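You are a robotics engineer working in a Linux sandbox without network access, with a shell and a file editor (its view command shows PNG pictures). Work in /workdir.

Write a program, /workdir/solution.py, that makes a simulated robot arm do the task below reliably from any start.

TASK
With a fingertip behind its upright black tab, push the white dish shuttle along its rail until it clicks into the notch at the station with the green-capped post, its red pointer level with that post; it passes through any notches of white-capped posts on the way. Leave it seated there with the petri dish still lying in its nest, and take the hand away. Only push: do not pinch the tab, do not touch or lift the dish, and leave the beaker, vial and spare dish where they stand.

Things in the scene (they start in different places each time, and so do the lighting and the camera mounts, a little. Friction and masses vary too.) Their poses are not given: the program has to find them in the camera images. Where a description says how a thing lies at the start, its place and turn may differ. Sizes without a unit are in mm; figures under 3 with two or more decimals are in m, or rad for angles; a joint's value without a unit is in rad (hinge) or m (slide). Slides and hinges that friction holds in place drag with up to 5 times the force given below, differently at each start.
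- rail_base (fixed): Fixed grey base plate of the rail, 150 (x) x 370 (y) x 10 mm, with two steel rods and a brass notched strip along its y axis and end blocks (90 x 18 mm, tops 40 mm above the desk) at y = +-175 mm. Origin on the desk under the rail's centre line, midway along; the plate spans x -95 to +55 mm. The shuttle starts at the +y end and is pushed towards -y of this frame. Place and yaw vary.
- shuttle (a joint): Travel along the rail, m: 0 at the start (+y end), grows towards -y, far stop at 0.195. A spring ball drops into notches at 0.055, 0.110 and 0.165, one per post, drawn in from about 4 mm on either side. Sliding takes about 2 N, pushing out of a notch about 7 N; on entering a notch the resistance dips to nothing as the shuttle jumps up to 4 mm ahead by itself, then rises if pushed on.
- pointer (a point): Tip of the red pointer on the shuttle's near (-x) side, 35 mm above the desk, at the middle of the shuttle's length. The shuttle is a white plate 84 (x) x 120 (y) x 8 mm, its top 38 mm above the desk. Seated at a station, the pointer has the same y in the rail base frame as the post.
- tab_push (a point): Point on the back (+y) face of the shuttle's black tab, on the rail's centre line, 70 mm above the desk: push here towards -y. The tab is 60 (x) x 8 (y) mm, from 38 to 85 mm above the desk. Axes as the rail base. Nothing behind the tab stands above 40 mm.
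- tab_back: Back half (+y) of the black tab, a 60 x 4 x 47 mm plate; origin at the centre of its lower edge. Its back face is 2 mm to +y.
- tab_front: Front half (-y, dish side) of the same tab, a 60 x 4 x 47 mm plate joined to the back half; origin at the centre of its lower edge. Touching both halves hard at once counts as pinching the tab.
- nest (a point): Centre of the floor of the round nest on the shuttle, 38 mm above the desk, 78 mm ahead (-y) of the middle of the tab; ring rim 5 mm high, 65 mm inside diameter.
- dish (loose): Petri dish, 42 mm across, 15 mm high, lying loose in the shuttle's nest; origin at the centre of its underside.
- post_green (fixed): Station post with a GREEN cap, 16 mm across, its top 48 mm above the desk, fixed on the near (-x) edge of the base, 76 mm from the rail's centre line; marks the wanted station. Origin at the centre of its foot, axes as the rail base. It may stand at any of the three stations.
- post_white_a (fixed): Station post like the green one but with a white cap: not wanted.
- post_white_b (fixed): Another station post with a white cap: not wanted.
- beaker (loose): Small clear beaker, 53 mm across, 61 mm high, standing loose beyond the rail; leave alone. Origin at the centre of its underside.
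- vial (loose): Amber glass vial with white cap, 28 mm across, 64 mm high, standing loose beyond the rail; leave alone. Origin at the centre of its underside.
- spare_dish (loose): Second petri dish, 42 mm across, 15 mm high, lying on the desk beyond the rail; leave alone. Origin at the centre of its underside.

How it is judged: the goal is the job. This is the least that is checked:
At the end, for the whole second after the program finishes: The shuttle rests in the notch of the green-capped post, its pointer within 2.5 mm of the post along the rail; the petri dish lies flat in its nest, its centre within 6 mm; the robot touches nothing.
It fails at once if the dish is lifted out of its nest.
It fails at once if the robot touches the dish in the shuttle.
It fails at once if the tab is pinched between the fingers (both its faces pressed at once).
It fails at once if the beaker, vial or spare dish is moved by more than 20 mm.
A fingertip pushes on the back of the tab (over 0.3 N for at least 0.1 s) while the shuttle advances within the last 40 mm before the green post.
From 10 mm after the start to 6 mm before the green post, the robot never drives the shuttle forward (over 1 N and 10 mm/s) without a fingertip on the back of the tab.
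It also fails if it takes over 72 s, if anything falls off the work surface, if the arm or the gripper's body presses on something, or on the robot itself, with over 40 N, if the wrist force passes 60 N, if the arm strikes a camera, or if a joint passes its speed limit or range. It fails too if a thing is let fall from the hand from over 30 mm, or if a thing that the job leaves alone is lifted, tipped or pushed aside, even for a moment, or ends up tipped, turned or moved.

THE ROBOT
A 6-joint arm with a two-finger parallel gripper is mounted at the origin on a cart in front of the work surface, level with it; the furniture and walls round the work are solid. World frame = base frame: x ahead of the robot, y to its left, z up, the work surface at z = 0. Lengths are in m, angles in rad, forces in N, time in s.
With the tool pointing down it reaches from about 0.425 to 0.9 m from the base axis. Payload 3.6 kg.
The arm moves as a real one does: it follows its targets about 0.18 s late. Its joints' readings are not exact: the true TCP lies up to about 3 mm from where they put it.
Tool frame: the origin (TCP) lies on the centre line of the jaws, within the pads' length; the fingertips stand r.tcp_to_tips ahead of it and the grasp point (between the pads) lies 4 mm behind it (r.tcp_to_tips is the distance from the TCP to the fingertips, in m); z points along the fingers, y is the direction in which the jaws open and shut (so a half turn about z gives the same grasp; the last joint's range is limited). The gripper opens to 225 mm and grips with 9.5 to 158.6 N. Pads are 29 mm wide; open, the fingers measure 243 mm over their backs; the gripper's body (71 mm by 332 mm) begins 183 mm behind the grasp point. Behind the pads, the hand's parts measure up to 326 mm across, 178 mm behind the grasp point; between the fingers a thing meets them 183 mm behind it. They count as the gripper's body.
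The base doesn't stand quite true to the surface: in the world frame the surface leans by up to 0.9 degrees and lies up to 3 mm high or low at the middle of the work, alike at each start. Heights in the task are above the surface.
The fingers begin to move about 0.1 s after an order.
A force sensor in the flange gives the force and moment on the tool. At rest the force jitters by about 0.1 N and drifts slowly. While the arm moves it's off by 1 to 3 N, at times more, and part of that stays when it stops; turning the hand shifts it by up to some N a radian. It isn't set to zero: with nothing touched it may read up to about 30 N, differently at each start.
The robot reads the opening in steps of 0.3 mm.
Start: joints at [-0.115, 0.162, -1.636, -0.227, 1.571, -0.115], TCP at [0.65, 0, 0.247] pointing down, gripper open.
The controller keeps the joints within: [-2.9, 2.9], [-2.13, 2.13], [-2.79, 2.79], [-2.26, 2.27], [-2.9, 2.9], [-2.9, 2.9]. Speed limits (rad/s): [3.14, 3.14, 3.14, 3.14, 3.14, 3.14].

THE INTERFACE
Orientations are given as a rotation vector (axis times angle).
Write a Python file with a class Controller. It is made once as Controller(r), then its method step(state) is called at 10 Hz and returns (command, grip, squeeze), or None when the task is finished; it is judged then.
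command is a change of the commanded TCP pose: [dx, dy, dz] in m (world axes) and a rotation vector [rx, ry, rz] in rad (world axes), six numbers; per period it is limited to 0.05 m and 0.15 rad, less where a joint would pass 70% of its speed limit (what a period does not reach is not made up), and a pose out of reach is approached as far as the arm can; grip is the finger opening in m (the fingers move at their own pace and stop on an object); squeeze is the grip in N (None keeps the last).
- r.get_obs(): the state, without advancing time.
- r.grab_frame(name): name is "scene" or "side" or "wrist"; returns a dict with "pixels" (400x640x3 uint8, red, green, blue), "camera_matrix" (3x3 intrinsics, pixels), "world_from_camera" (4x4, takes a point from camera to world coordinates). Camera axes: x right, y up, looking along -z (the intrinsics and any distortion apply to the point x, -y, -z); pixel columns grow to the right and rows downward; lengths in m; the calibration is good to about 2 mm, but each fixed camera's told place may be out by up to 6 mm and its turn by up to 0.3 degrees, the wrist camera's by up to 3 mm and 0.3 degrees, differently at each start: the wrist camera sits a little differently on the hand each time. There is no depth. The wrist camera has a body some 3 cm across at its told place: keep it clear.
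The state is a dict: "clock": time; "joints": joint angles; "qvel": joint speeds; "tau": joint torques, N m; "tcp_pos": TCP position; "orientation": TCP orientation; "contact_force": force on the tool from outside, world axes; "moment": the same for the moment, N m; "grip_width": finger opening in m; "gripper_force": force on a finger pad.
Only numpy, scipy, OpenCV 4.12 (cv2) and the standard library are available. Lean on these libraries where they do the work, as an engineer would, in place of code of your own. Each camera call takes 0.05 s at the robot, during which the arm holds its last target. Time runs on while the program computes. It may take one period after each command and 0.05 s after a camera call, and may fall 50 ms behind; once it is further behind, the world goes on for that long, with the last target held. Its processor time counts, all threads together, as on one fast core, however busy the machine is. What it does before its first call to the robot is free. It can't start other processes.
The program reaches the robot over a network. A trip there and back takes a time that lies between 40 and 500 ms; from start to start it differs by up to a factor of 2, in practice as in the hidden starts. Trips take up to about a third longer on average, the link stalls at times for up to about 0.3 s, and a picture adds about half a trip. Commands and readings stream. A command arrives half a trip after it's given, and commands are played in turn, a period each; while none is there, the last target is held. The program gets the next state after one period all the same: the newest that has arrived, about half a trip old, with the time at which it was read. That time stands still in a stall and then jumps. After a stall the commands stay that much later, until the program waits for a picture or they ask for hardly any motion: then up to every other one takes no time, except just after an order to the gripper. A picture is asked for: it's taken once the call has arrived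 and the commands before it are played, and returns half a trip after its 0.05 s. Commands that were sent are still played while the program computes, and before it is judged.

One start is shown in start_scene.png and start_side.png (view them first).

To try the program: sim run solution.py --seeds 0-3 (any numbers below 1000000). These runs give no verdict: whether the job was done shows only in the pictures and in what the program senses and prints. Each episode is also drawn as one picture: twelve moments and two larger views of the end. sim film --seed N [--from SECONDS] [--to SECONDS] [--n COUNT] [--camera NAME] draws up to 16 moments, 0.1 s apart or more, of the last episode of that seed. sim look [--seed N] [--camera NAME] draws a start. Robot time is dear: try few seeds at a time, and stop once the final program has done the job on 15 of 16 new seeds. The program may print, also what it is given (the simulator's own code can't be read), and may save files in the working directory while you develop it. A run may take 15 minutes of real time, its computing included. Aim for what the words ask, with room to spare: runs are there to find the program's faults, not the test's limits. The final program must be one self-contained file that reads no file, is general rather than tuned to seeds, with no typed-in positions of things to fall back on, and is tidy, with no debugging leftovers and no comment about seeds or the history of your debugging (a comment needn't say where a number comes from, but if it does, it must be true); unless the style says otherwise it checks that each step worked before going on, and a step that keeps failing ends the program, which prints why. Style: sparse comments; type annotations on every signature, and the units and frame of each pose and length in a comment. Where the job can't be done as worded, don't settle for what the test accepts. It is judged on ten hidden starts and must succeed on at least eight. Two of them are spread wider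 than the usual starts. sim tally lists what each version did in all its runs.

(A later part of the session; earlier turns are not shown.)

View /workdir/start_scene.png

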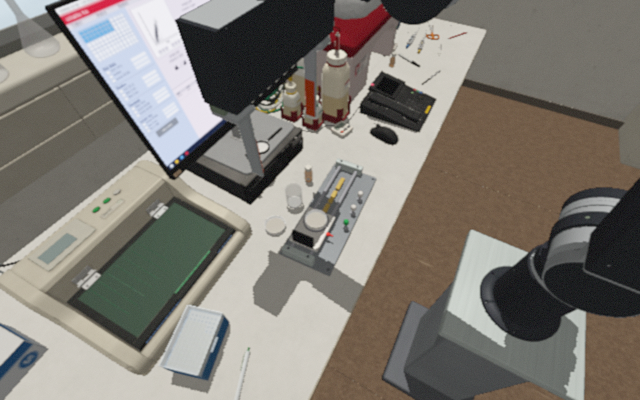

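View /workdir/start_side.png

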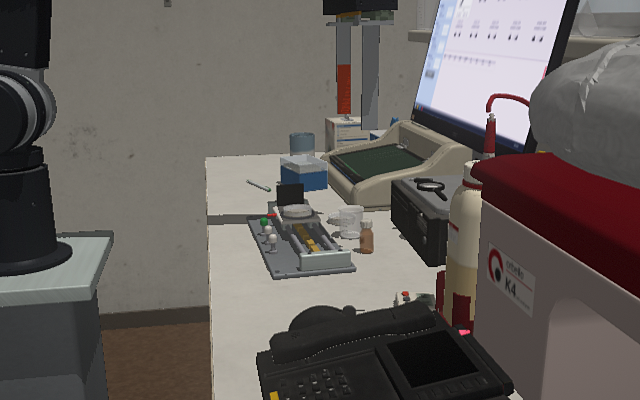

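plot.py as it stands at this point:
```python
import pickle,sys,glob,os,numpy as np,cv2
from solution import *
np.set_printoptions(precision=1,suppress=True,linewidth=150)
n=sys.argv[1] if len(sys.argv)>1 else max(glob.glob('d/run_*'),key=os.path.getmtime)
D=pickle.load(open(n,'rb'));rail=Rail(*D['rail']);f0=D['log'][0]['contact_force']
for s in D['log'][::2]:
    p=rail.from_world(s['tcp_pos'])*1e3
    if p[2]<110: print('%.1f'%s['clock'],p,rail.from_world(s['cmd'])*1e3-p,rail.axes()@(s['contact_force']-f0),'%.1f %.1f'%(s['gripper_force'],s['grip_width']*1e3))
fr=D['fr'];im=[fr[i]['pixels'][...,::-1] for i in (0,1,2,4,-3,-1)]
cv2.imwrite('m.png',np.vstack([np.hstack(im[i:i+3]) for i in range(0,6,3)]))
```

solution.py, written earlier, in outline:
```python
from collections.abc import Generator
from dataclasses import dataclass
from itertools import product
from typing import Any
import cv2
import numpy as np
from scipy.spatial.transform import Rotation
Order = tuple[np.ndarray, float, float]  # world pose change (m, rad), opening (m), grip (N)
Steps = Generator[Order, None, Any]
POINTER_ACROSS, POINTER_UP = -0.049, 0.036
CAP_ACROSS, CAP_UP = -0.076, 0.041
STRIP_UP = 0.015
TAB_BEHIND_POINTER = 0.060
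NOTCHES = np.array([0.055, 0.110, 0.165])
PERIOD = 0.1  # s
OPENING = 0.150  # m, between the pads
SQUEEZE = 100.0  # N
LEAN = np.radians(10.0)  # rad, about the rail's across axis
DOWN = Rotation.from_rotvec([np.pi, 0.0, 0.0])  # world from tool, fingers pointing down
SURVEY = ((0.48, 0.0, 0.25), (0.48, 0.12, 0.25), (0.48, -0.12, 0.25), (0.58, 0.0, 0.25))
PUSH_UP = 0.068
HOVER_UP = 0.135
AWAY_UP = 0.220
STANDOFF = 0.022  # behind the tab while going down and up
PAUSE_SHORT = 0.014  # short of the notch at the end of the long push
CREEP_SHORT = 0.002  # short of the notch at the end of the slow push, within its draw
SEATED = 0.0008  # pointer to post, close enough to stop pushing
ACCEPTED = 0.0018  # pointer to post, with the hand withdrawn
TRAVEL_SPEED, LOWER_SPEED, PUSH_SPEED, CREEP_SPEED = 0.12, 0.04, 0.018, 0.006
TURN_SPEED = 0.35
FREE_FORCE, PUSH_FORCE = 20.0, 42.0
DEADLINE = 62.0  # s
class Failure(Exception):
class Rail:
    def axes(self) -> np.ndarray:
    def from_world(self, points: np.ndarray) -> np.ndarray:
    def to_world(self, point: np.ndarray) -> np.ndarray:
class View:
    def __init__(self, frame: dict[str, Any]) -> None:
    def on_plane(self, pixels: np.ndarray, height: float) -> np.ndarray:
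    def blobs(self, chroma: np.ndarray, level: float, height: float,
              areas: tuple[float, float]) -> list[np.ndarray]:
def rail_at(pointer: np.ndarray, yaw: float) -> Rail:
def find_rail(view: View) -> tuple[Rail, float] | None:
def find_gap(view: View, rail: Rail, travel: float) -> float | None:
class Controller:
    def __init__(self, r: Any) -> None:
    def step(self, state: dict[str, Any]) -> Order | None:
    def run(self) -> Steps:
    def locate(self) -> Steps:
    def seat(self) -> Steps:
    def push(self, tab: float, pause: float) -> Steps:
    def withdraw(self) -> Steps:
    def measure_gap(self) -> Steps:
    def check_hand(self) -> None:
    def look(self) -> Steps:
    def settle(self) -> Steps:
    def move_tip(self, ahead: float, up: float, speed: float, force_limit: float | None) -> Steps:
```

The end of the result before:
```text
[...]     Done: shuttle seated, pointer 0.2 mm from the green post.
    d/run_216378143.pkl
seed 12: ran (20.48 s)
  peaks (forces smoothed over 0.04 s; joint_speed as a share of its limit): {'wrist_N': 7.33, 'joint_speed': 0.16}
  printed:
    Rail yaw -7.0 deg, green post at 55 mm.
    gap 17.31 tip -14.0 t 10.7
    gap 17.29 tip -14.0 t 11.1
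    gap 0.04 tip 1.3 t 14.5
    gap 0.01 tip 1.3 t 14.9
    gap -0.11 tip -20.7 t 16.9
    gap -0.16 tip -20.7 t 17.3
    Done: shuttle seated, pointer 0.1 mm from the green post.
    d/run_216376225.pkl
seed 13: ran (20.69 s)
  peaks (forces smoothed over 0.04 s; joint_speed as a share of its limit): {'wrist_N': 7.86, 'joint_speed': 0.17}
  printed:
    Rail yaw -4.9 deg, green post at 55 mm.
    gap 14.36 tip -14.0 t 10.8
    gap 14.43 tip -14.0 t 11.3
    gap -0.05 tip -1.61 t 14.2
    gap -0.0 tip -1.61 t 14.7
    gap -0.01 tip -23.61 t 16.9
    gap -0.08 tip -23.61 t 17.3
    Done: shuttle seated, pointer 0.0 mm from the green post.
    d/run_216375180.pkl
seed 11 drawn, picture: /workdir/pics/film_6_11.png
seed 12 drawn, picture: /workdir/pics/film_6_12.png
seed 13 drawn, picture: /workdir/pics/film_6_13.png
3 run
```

```bash
cd /workdir; cat > stress.py <<'E'
import pickle,glob,numpy as np,cv2
from solution import *
rng=np.random.default_rng(0);crops=[]
for n in sorted(glob.glob('d/run_*')):
    D=pickle.load(open(n,'rb'));rail=Rail(*D['rail']);fr=D['fr'];out=[]
    for i,f in enumerate(fr):
        start=f['tip'][2]!=PUSH_UP and i<len(fr)-2
        if start:
            ref=find_rail(View(f))
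            if not ref: out.append('occl');continue
        elif i%2: continue
        else: ref=find_gap(View(f),rail,D['travel'])
        bad=0;e=0
        for k in range(30):
            px=255*(f['pixels']/255.)**rng.uniform(.8,1.25)*rng.uniform(.4,1.5)*rng.uniform(.85,1.15,3)+rng.normal(0,3,(400,640,3))
            v=View(dict(f,pixels=px.clip(0,255).astype('u1')))
            r=find_rail(v) if start else find_gap(v,rail,D['travel'])
            if r is None: bad+=1
            elif start: e=max(e,np.degrees(abs(r[0].yaw-ref[0].yaw)),99*(r[1]!=ref[1]))
            else: e=max(e,abs(r-ref)*1e3)
        out.append('%s %d/%.2f'%('R' if start else 'g',bad,e))
    print(n,out)
    crops.append(cv2.resize(fr[-3]['pixels'][165:295,220:390,::-1],None,fx=3,fy=3,interpolation=cv2.INTER_CUBIC))
cv2.imwrite('m.png',np.vstack([np.hstack(crops[:3]),np.hstack((crops+crops)[3:6])]))
E
python3 stress.py
```

View /workdir/m.png

View /workdir/pics/film_3_1.png

```text
d/run_216217874.pkl ['R 0/0.52', 'occl', 'R 0/0.40', 'g 0/0.12', 'g 0/0.18', 'g 0/0.09', 'g 0/0.21']
d/run_216325403.pkl ['R 0/0.19', 'R 0/0.18', 'g 0/0.32', 'g 0/0.16', 'g 0/0.98']
d/run_216375180.pkl ['R 1/0.32', 'R 2/0.32', 'g 0/0.16', 'g 0/0.17', 'g 0/0.36']
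d/run_216376225.pkl ['R 0/1.43', 'R 1/0.29', 'g 0/0.17', 'g 0/0.15', 'g 0/0.14']
d/run_216378143.pkl ['R 0/0.17', 'R 0/0.14', 'g 0/0.21', 'g 0/0.18', 'g 0/0.18']
```

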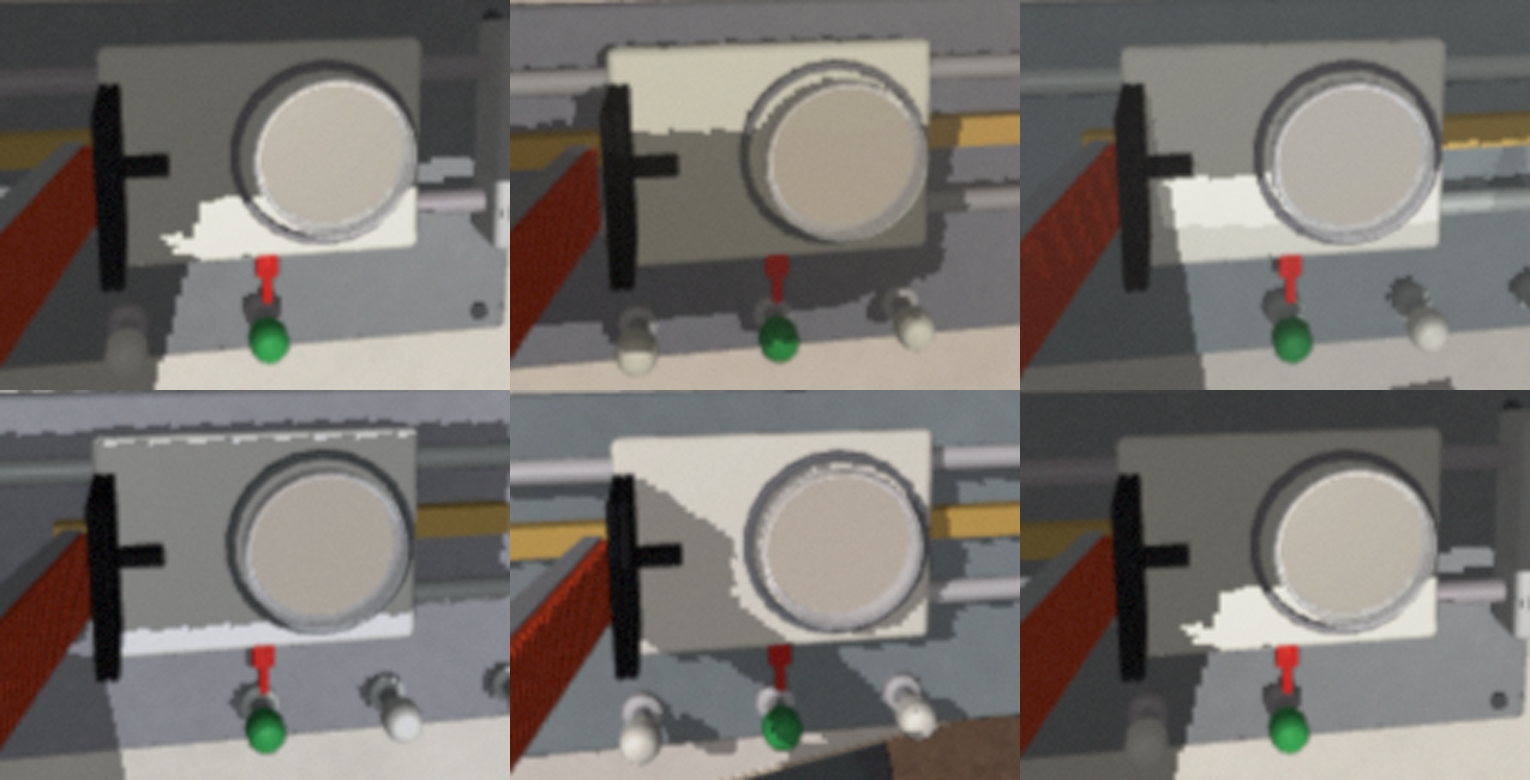

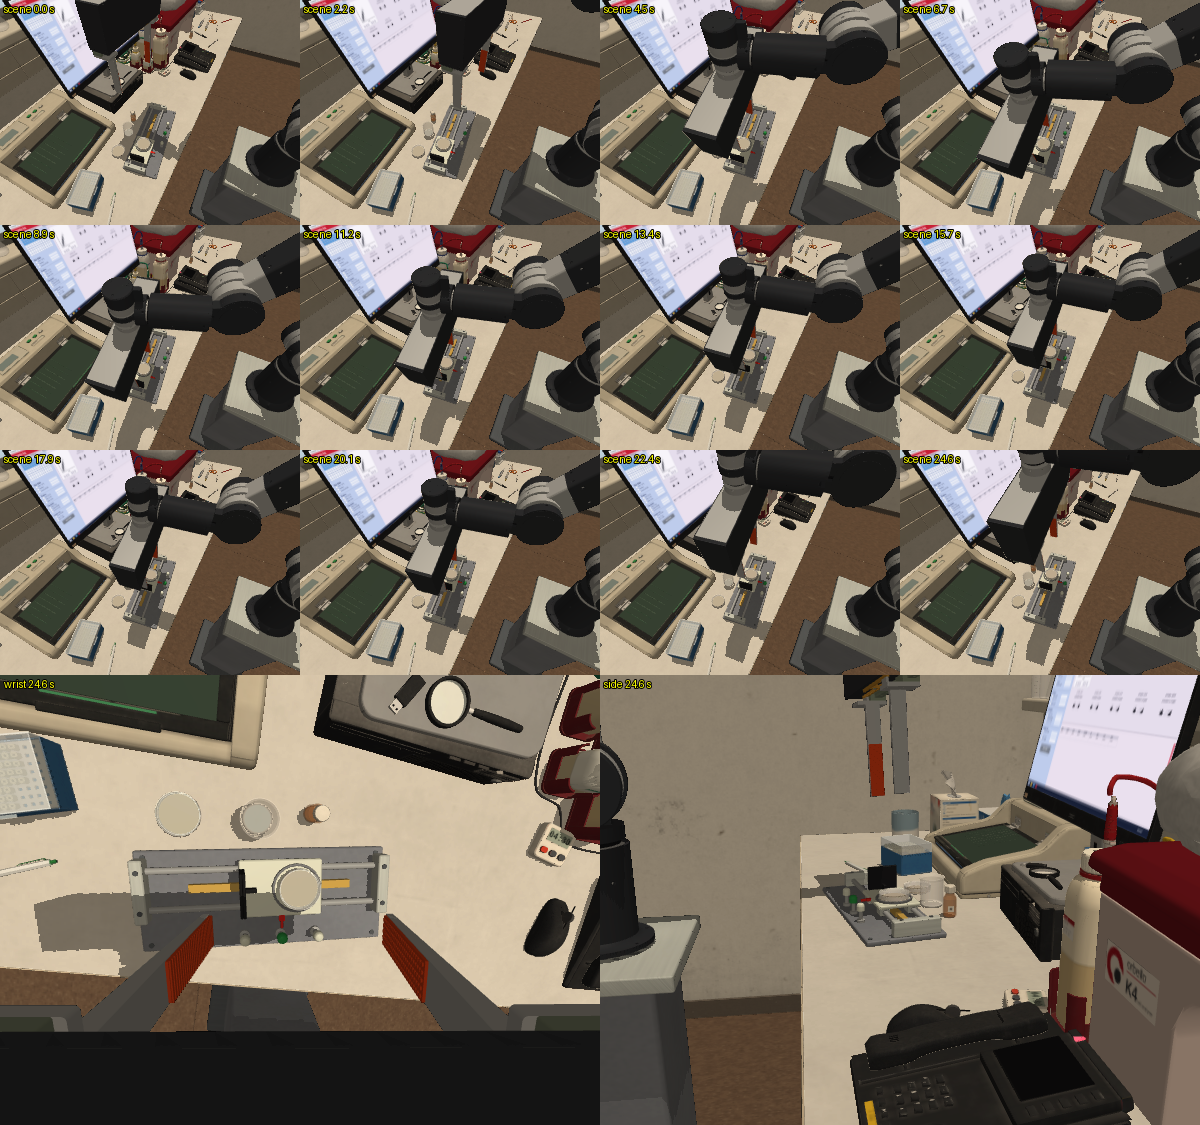

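```bash
cd /workdir; cat > dish.py <<'E'
import pickle,glob,numpy as np,cv2
from solution import *
rows=[]
for n in sorted(glob.glob('d/run_*'))[-5:]:
    D=pickle.load(open(n,'rb'));rail=Rail(*D['rail']);fr=D['fr'];col=[]
    for f,tr in ((fr[1],0),(fr[-1],D['travel'])):
        v=View(f);p=[q for q in map(rail.from_world,v.pointers) if abs(q[0]-POINTER_ACROSS)<.01 and abs(q[1]-tr)<.01][0]
        X,Y=np.meshgrid(np.arange(.045,-.045,-.00025),np.arange(-.045,.045,.00025),indexing='ij')
        W=rail.to_world(np.stack([X+p[0]-POINTER_ACROSS,Y+p[1]+.022,X*0+.052],-1))
        T=np.linalg.inv(f['world_from_camera']);P=W@T[:3,:3].T+T[:3,3];K=f['camera_matrix']
        u=K[0,2]+K[0,0]*P[...,0]/-P[...,2];w=K[1,2]+K[0,0]*P[...,1]/P[...,2]
        im=cv2.remap(f['pixels'][...,::-1],u.astype('f4'),w.astype('f4'),cv2.INTER_CUBIC)
        g=cv2.GaussianBlur(im.mean(2).astype('f4'),(0,0),2);gx=cv2.Sobel(g,-1,1,0);gy=cv2.Sobel(g,-1,0,1)
        a=np.linspace(0,2*np.pi,120,endpoint=False);best=(0,)
        for r in range(96,120,2):
          for cx in range(150,211):
            for cy in range(160,201,2):
                x=(cx+r*np.cos(a)).astype(int);y=(cy+r*np.sin(a)).astype(int)
                s=-np.clip(gx[y,x]*np.cos(a)+gy[y,x]*np.sin(a),-15,15).mean()
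                if s>best[0]:best=(s,cx,cy,r)
        cv2.circle(im,best[1:3],best[3],(0,255,0),1);cv2.drawMarker(im,(180,180),(0,0,255));cv2.circle(im,best[1:3],2,(0,255,0),-1)
        print(n,tr,'ahead %.1f across %.1f diam %.1f'%((best[1]-180)/4,(180-best[2])/4,best[3]/2));col.append(im)
    rows.append(np.vstack(col))
cv2.imwrite('m.png',np.hstack(rows))
E
python3 dish.py
```

View /workdir/m.png

```text
d/run_216217874.pkl 0 ahead -2.2 across 2.5 diam 59.0
d/run_216217874.pkl 0.165 ahead -2.2 across 3.0 diam 59.0
d/run_216325403.pkl 0 ahead 1.0 across -2.0 diam 59.0
d/run_216325403.pkl 0.11 ahead 3.8 across -2.0 diam 59.0
d/run_216375180.pkl 0 ahead -0.8 across 0.5 diam 57.0
d/run_216375180.pkl 0.055 ahead -3.0 across 2.0 diam 59.0
d/run_216376225.pkl 0 ahead -0.8 across 0.5 diam 57.0
d/run_216376225.pkl 0.055 ahead -2.5 across 3.0 diam 59.0
d/run_216378143.pkl 0 ahead 0.2 across 1.5 diam 59.0
d/run_216378143.pkl 0.11 ahead -1.8 across 1.0 diam 59.0
```

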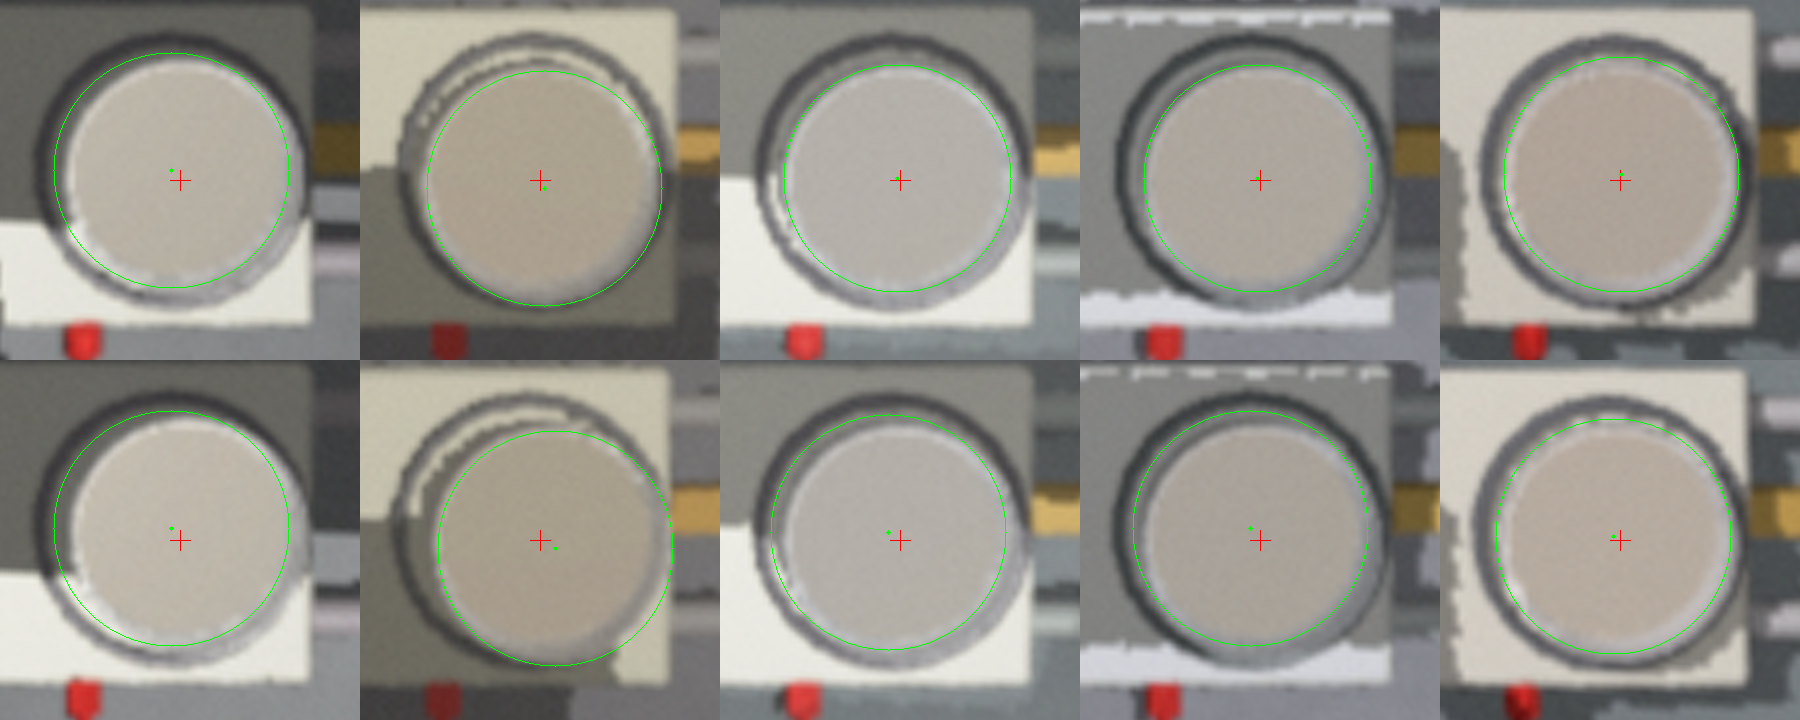

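```bash
cd /workdir; cat > dish.py <<'E'
import pickle,glob,numpy as np,cv2
from solution import *
rows=[]
for n in sorted(glob.glob('d/run_*'))[-5:]:
    D=pickle.load(open(n,'rb'));rail=Rail(*D['rail']);fr=D['fr'];col=[];o=[]
    low=[f for f in fr if f['tip'][2]==PUSH_UP]
    for f in (fr[1],low[0],low[-1],fr[-1]):
        v=View(f);p=[q for q in map(rail.from_world,v.pointers) if abs(q[0]-POINTER_ACROSS)<.006 and -.01<q[1]<D['travel']+.01][0]
        X,Y=np.meshgrid(np.arange(.045,-.045,-.00025),np.arange(-.045,.045,.00025),indexing='ij')
        W=rail.to_world(np.stack([X+p[0]-POINTER_ACROSS,Y+p[1]+.022,X*0+.048],-1))
        T=np.linalg.inv(f['world_from_camera']);P=W@T[:3,:3].T+T[:3,3];K=f['camera_matrix']
        u=K[0,2]+K[0,0]*P[...,0]/-P[...,2];w=K[1,2]+K[0,0]*P[...,1]/P[...,2]
        im=cv2.remap(f['pixels'][...,::-1],u.astype('f4'),w.astype('f4'),cv2.INTER_CUBIC)
        g=cv2.GaussianBlur(im.astype('f4'),(0,0),2);m=(np.abs(g-g[170:190,170:190].mean((0,1))).max(2)<9).astype('u1')
        m=cv2.morphologyEx(m,cv2.MORPH_OPEN,cv2.getStructuringElement(cv2.MORPH_ELLIPSE,(91,91)))
        _,l,st,c=cv2.connectedComponentsWithStats(m);c=c[l[180,180]];r=(st[l[180,180],4]/np.pi)**.5
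        cv2.circle(im,c.astype(int),int(r),(0,255,0),1);cv2.drawMarker(im,(180,180),(0,0,255))
        o.append('(%.1f %.1f d%.0f)'%((c[0]-180)/4,(180-c[1])/4,r/2));col.append(im[::2,::2])
    print(n,D['travel'],*o)
    rows.append(np.vstack(col))
cv2.imwrite('m.png',np.hstack(rows))
E
python3 dish.py; python3 plot.py d/run_216325403.pkl | sed -n 10,60p; python3 dish.py >/dev/null
```

View /workdir/m.png

```text
d/run_216217874.pkl 0.165 (0.6 0.7 d51) (1.4 0.9 d51) (1.7 1.4 d51) (1.9 1.1 d51)
d/run_216325403.pkl 0.11 (-0.4 -0.9 d52) (0.8 -0.7 d52) (2.1 -0.6 d52) (2.1 -0.7 d52)
d/run_216375180.pkl 0.055 (-0.1 -0.6 d52) (-0.2 0.0 d52) (-0.1 0.2 d52) (0.1 -0.4 d52)
d/run_216376225.pkl 0.055 (-0.5 -0.2 d52) (-0.4 0.1 d52) (-0.3 0.4 d52) (-0.4 0.1 d52)
d/run_216378143.pkl 0.11 (-0.5 -0.1 d52) (-0.8 0.1 d51) (-0.9 0.2 d51) (-1.0 -0.1 d51)
8.8 [-0.1  3.  88.3] [0.1 9.  0.6] [ 1.2 -1.8  0.7] 0.0 150.1
9.0 [ 0.1  6.7 89.1] [-0.1  9.1 -0.2] [ 0.7 -1.8  0.7] 0.0 150.1
9.2 [ 0.2 10.5 89.3] [-0.2  9.  -0.4] [ 1.2 -1.6  1.4] 0.0 150.1
9.4 [ 0.2 13.9 89.4] [-0.2  9.4 -0.5] [ 0.5 -1.3  0.9] 0.0 150.1
9.6 [ 0.2 17.1 89.3] [-0.2  9.9 -0.4] [ 1.3 -5.6  0.8] 1.8 150.1
9.8 [ 0.2 21.2 89.3] [-0.2  9.5 -0.4] [ 0.6 -5.1  1.4] 1.8 150.1
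10.0 [ 0.2 25.  89.3] [-0.2  9.5 -0.4] [ 0.2 -5.6  1.1] 1.8 150.1
10.2 [ 0.1 29.1 89.3] [-0.1  9.2 -0.4] [-0.8 -5.6  3.3] 1.8 150.1
10.4 [ 0.2 33.2 89.4] [-0.2  8.8 -0.5] [-1.8 -5.3  3.2] 1.8 150.1
10.6 [ 0.2 36.7 89.4] [-0.2  9.  -0.5] [-2.  -5.6  2.7] 1.8 150.1
10.8 [ 0.2 40.7 89.3] [-0.2  8.8 -0.4] [-1.9 -6.1  2.6] 1.8 150.1
11.0 [ 0.2 44.4 89.4] [-0.2  8.8 -0.5] [-2.  -5.3  2.8] 1.8 150.1
11.2 [ 0.2 48.2 89.3] [-0.2  8.8 -0.4] [-2.4 -5.5  2.5] 1.8 150.1
11.4 [ 0.2 51.9 89.4] [-0.2  8.8 -0.5] [-2.3 -5.3  2.4] 1.8 150.1
11.6 [ 0.2 55.5 89.4] [-0.2  8.9 -0.4] [-2.5 -5.3  1.9] 1.8 150.1
11.8 [ 0.2 59.4 89.4] [-0.2  8.8 -0.5] [-2.2 -5.4  1.6] 1.8 150.1
12.0 [ 0.2 63.1 89.3] [-0.2  8.9 -0.4] [-2.5 -4.6  2.1] 1.8 150.1
12.2 [ 0.5 68.  89.7] [-0.5  7.7 -0.8] [ 0.6 -2.   1.4] 0.0 150.1
12.4 [ 0.8 70.4 89.9] [-0.8  9.  -1. ] [  2.7 -12.6  -0.8] 5.4 150.1
12.6 [ 0.8 74.2 89.8] [-0.8  8.9 -0.9] [ 2.6 -7.2  0.1] 2.5 150.1
12.8 [ 0.7 78.2 89.8] [-0.7  8.7 -0.9] [ 2.1 -5.3  1.3] 1.8 150.1
13.0 [ 0.6 82.  89.7] [-0.6  8.7 -0.8] [ 3.5 -4.8  2. ] 1.8 150.1
13.2 [ 0.6 85.8 89.7] [-0.6  8.7 -0.8] [ 3.6 -5.6  3. ] 1.8 150.1
13.4 [ 0.5 89.5 89.7] [-0.5  8.7 -0.8] [ 3.5 -5.7  3.1] 1.8 150.1
13.6 [ 0.3 93.2 89.5] [-0.3  8.7 -0.6] [ 2.5 -5.3  3.8] 1.8 150.1
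13.8 [ 0.3 97.  89.5] [-0.3  8.7 -0.6] [ 2.8 -5.2  3.6] 1.8 150.1
14.0 [  0.2 100.7  89.4] [-0.2  7.3 -0.5] [ 2.4 -5.7  4.5] 1.8 150.1
14.2 [  0.2 104.4  89.4] [-0.2  4.  -0.5] [ 2.8 -4.9  5.2] 1.8 150.1
14.4 [  0.2 107.3  89.4] [-0.2  1.2 -0.5] [ 1.3 -5.1  4.6] 1.7 150.1
14.6 [  0.2 108.5  89.4] [-0.2 -0.  -0.5] [ 1.1 -5.4  4.2] 1.7 150.1
15.1 [  0.2 108.7  89.4] [-0.2 -0.  -0.5] [ 0.9 -5.3  4.1] 1.7 150.1
15.7 [  0.2 108.7  89.4] [-0.2  0.8 -0.5] [ 0.6 -5.3  3.9] 1.7 150.1
15.9 [  0.3 108.7  89.4] [-0.3  2.2 -0.5] [ 0.4 -5.2  3.8] 1.7 150.1
16.1 [  0.2 109.2  89.4] [-0.2  3.  -0.5] [ 0.2 -5.   3.4] 1.7 150.1
16.2 [  0.2 110.4  89.3] [-0.2  3.2 -0.4] [ 0.  -5.4  4. ] 1.7 150.1
16.5 [  0.3 111.8  89.3] [-0.3  3.2 -0.4] [ 0.1 -5.2  4. ] 1.7 150.1
16.7 [  0.2 113.2  89.4] [-0.2  3.2 -0.5] [ 1.3 -5.2  1.3] 1.7 150.1
16.9 [  0.1 114.5  89.4] [-0.1  3.2 -0.5] [ 2.  -5.3 -0.2] 1.7 150.1
17.1 [  0.2 115.9  89.4] [-0.2  3.2 -0.5] [ 1.1 -5.1  0.6] 1.7 150.1
17.3 [  0.2 117.   89.3] [-0.2  3.5 -0.4] [ 0.6 -5.1  0.9] 1.7 150.1
17.5 [  0.2 118.4  89.3] [-0.2  3.3 -0.4] [ 0.3 -5.3  1.7] 1.7 150.1
17.7 [  0.2 119.7  89.3] [-0.2  2.5 -0.4] [-0.6 -4.8  2. ] 1.5 150.1
17.9 [  0.2 121.2  89.3] [-0.2  1.  -0.4] [ 0.3 -3.4  2. ] 0.7 150.1
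18.1 [  0.3 122.1  89.3] [-0.3  0.1 -0.4] [ 1.  -2.3  0.9] 0.1 150.1
18.3 [  0.5 122.3  89.7] [-0.5 -0.1 -0.8] [ 0.9 -1.6  0.9] 0.0 150.1
19.2 [  0.5 122.3  89.8] [-0.5 -5.6 -0.9] [ 0.9 -1.6  1.1] 0.0 150.1
19.4 [  0.5 122.3  89.8] [ -0.5 -16.6  -0.9] [ 0.8 -1.4  1. ] 0.0 150.1
19.6 [  0.6 120.1  89.9] [ -0.6 -19.9  -1. ] [ 1.2 -0.7  0.9] 0.0 150.1
19.8 [ -1.3 109.4  88.6] [ 1.3 -9.2 17.1] [1.6 0.2 1.3] 0.0 150.1
20.0 [ -1.2 102.1  89.1] [ 1.2 -1.9 50.1] [ 0.6 -1.5  1.3] 0.0 150.1
20.2 [ -0.8 100.4 100.1] [ 0.8 -0.2 55.8] [ 0.9 -2.   0.2] 0.0 150.1
```

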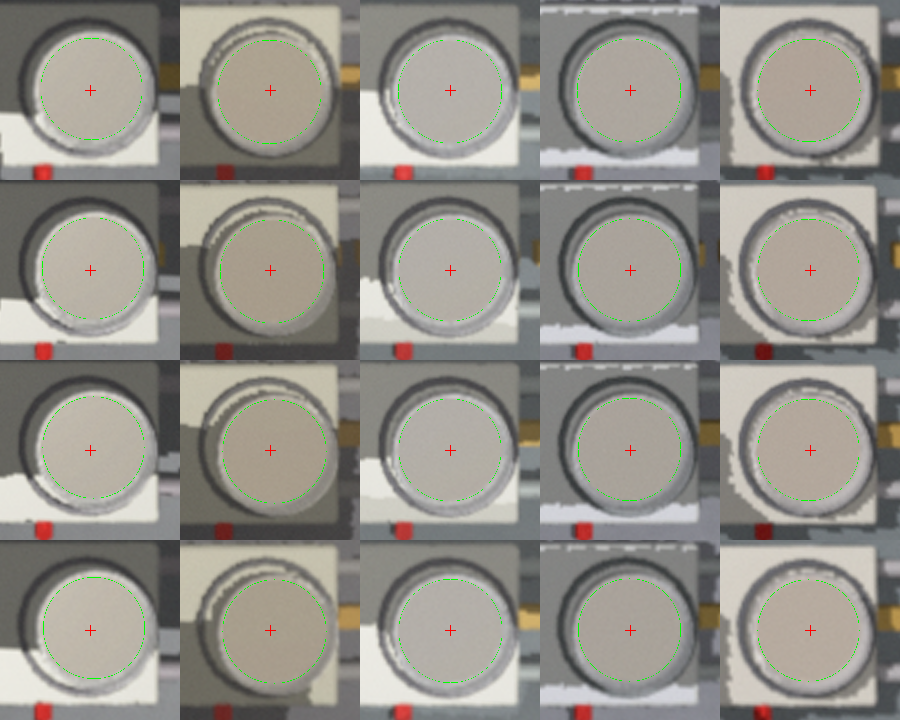

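```bash
cd /workdir; sim run solution.py --seeds 500-503; sim run solution.py --seeds 504-507
```

```text
seed 500: ran (22.22 s)
  peaks (forces smoothed over 0.04 s; joint_speed as a share of its limit): {'wrist_N': 10.59, 'joint_speed': 0.17}
  printed:
    Rail yaw -1.7 deg, green post at 110 mm.
    Done: shuttle seated, pointer 0.1 mm from the green post.
seed 501: ran (22.12 s)
  peaks (forces smoothed over 0.04 s; joint_speed as a share of its limit): {'wrist_N': 7.13, 'joint_speed': 0.16}
  printed:
    Rail yaw +1.6 deg, green post at 55 mm.
    Done: shuttle seated, pointer 0.2 mm from the green post.
seed 502: ran (25.04 s)
  peaks (forces smoothed over 0.04 s; joint_speed as a share of its limit): {'wrist_N': 11.16, 'joint_speed': 0.18}
  printed:
    Rail yaw -0.5 deg, green post at 110 mm.
    Done: shuttle seated, pointer 0.5 mm from the green post.
seed 503: ran (27.64 s)
  peaks (forces smoothed over 0.04 s; joint_speed as a share of its limit): {'wrist_N': 11.82, 'joint_speed': 0.17}
  printed:
    Rail yaw +0.8 deg, green post at 165 mm.
    Done: shuttle seated, pointer 0.5 mm from the green post.
seed 500 drawn, picture: /workdir/pics/film_10_500.png
seed 501 drawn, picture: /workdir/pics/film_10_501.png
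seed 502 drawn, picture: /workdir/pics/film_10_502.png
seed 503 drawn, picture: /workdir/pics/film_10_503.png
4 run
seed 504: ran (29.36 s)
  peaks (forces smoothed over 0.04 s; joint_speed as a share of its limit): {'wrist_N': 15.81, 'joint_speed': 0.21}
  printed:
    Rail yaw +5.4 deg, green post at 165 mm.
    Done: shuttle seated, pointer 0.2 mm from the green post.
seed 505: ran (28.55 s)
  peaks (forces smoothed over 0.04 s; joint_speed as a share of its limit): {'wrist_N': 16.94, 'joint_speed': 0.19}
  printed:
    Rail yaw +11.7 deg, green post at 165 mm.
    Done: shuttle seated, pointer 0.3 mm from the green post.
seed 506: ran (23.47 s)
  peaks (forces smoothed over 0.04 s; joint_speed as a share of its limit): {'wrist_N': 13.39, 'joint_speed': 0.16}
  printed:
    Rail yaw -3.5 deg, green post at 110 mm.
    Done: shuttle seated, pointer 0.2 mm from the green post.
seed 507: ran (25.94 s)
  peaks (forces smoothed over 0.04 s; joint_speed as a share of its limit): {'wrist_N': 14.17, 'joint_speed': 0.17}
  printed:
    Rail yaw +0.6 deg, green post at 110 mm.
    Done: shuttle seated, pointer 0.4 mm from the green post.
seed 504 drawn, picture: /workdir/pics/film_14_504.png
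seed 505 drawn, picture: /workdir/pics/film_14_505.png
seed 506 drawn, picture: /workdir/pics/film_14_506.png
seed 507 drawn, picture: /workdir/pics/film_14_507.png
4 run
```

```bash
cd /workdir; sim run solution.py --seeds 508-515 | grep -v drawn; python3 -c "
import cv2,numpy as np,glob
im=[cv2.imread(glob.glob(f'pics/film_*_{s}.png')[0]) for s in range(500,516)]
w=[cv2.putText(cv2.resize(i[765:975,110:450],None,fx=1.45,fy=1.45,interpolation=cv2.INTER_CUBIC),str(500+k),(5,20),0,.7,(255,0,0),2) for k,i in enumerate(im)]
cv2.imwrite('m.png',np.vstack([np.hstack(w[i:i+4]) for i in range(0,16,4)]))
w=[cv2.resize(i[770:990,770:1050],None,fx=1.7,fy=1.7) for i in im]
cv2.imwrite('m2.png',np.vstack([np.hstack(w[i:i+4]) for i in range(0,16,4)]))"; sim tally
```

View /workdir/m.png

View /workdir/m2.png

```text
seed 508: ran (27.79 s)
  peaks (forces smoothed over 0.04 s; joint_speed as a share of its limit): {'wrist_N': 12.56, 'joint_speed': 0.18}
  printed:
    Rail yaw -7.3 deg, green post at 165 mm.
    Done: shuttle seated, pointer 0.1 mm from the green post.
seed 509: ran (24.26 s)
  peaks (forces smoothed over 0.04 s; joint_speed as a share of its limit): {'wrist_N': 13.36, 'joint_speed': 0.17}
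  printed:
    Rail yaw +3.4 deg, green post at 110 mm.
    Done: shuttle seated, pointer 0.2 mm from the green post.
seed 510: ran (23.96 s)
  peaks (forces smoothed over 0.04 s; joint_speed as a share of its limit): {'wrist_N': 11.19, 'joint_speed': 0.18}
  printed:
    Rail yaw -1.4 deg, green post at 110 mm.
    Done: shuttle seated, pointer 0.2 mm from the green post.
seed 511: ran (26.72 s)
  peaks (forces smoothed over 0.04 s; joint_speed as a share of its limit): {'wrist_N': 16.62, 'joint_speed': 0.19}
  printed:
    Rail yaw +9.7 deg, green post at 165 mm.
    Done: shuttle seated, pointer 0.1 mm from the green post.
seed 512: ran (26.54 s)
  peaks (forces smoothed over 0.04 s; joint_speed as a share of its limit): {'wrist_N': 12.39, 'joint_speed': 0.18}
  printed:
    Rail yaw -5.6 deg, green post at 165 mm.
    Done: shuttle seated, pointer 0.2 mm from the green post.
seed 513: ran (28.37 s)
  peaks (forces smoothed over 0.04 s; joint_speed as a share of its limit): {'wrist_N': 14.24, 'joint_speed': 0.16}
  printed:
    Rail yaw -1.6 deg, green post at 165 mm.
    Done: shuttle seated, pointer 0.5 mm from the green post.
seed 514: ran (24.61 s)
  peaks (forces smoothed over 0.04 s; joint_speed as a share of its limit): {'wrist_N': 13.45, 'joint_speed': 0.17}
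  printed:
    Rail yaw -1.6 deg, green post at 110 mm.
    Done: shuttle seated, pointer 0.1 mm from the green post.
seed 515: ran (20.35 s)
  peaks (forces smoothed over 0.04 s; joint_speed as a share of its limit): {'wrist_N': 3.68, 'joint_speed': 0.2}
  printed:
    Rail yaw +10.7 deg, green post at 55 mm.
    Done: shuttle seated, pointer 0.4 mm from the green post.
8 run
version 1, probe.py: 1 runs, on seeds 2; peak wrist force 3 N, highest fall 0 mm, largest shift of a thing to be left alone 0 mm
version 2, dev.py: 1 runs, on seeds 3; peak wrist force 17 N, highest fall 0 mm, largest shift of a thing to be left alone 0 mm
version 3, dev.py: 4 runs, on seeds 1,11-13; peak wrist force 13 N, highest fall 0 mm, largest shift of a thing to be left alone 0 mm
version 4, solution.py as it stands: 16 runs, on seeds 500-515; peak wrist force 17 N, highest fall 0 mm, largest shift of a thing to be left alone 0 mm
```

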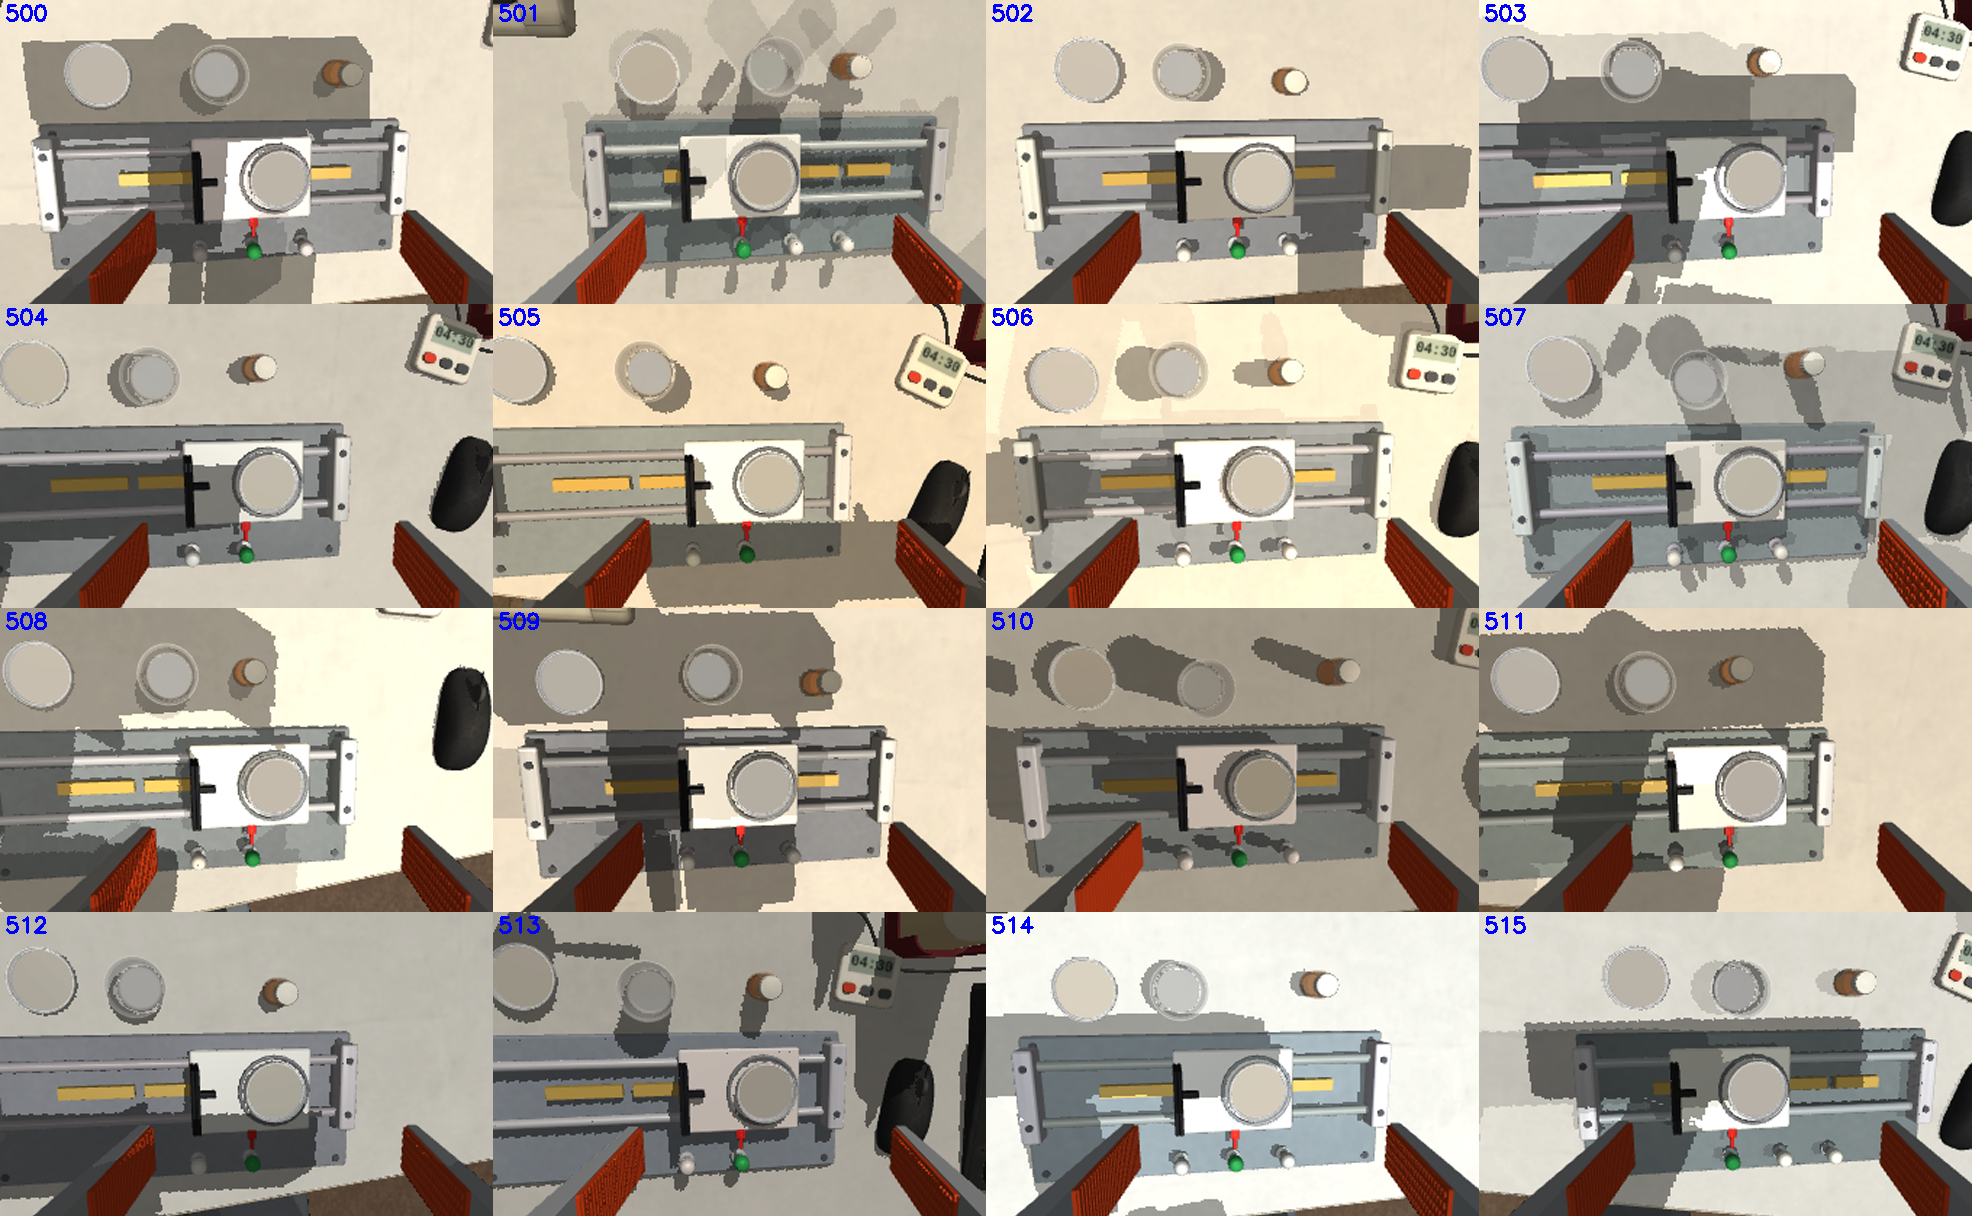

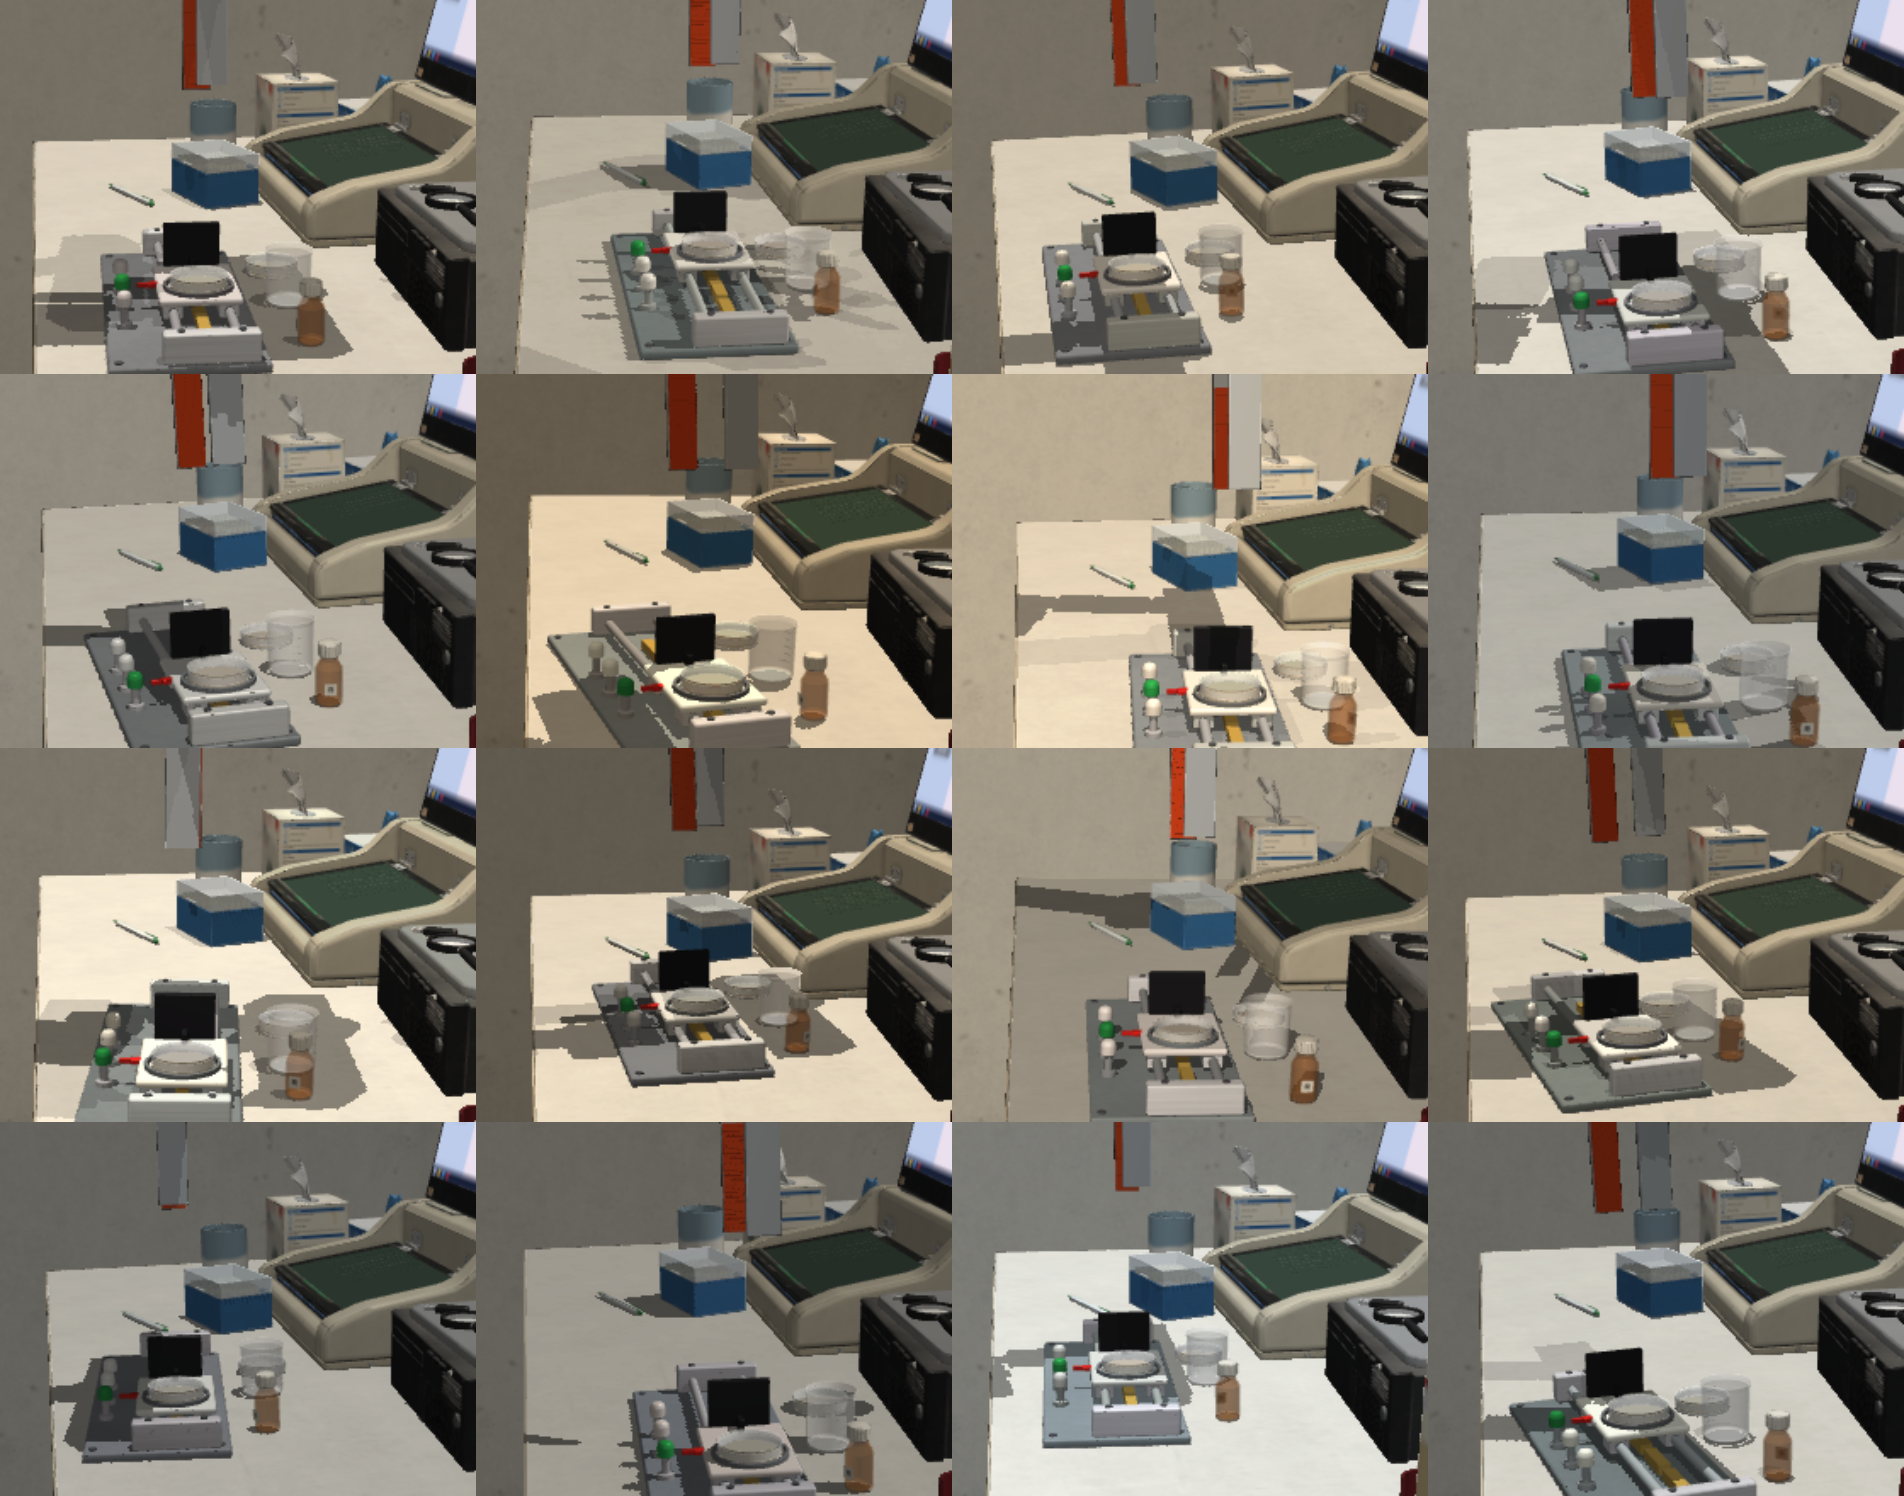

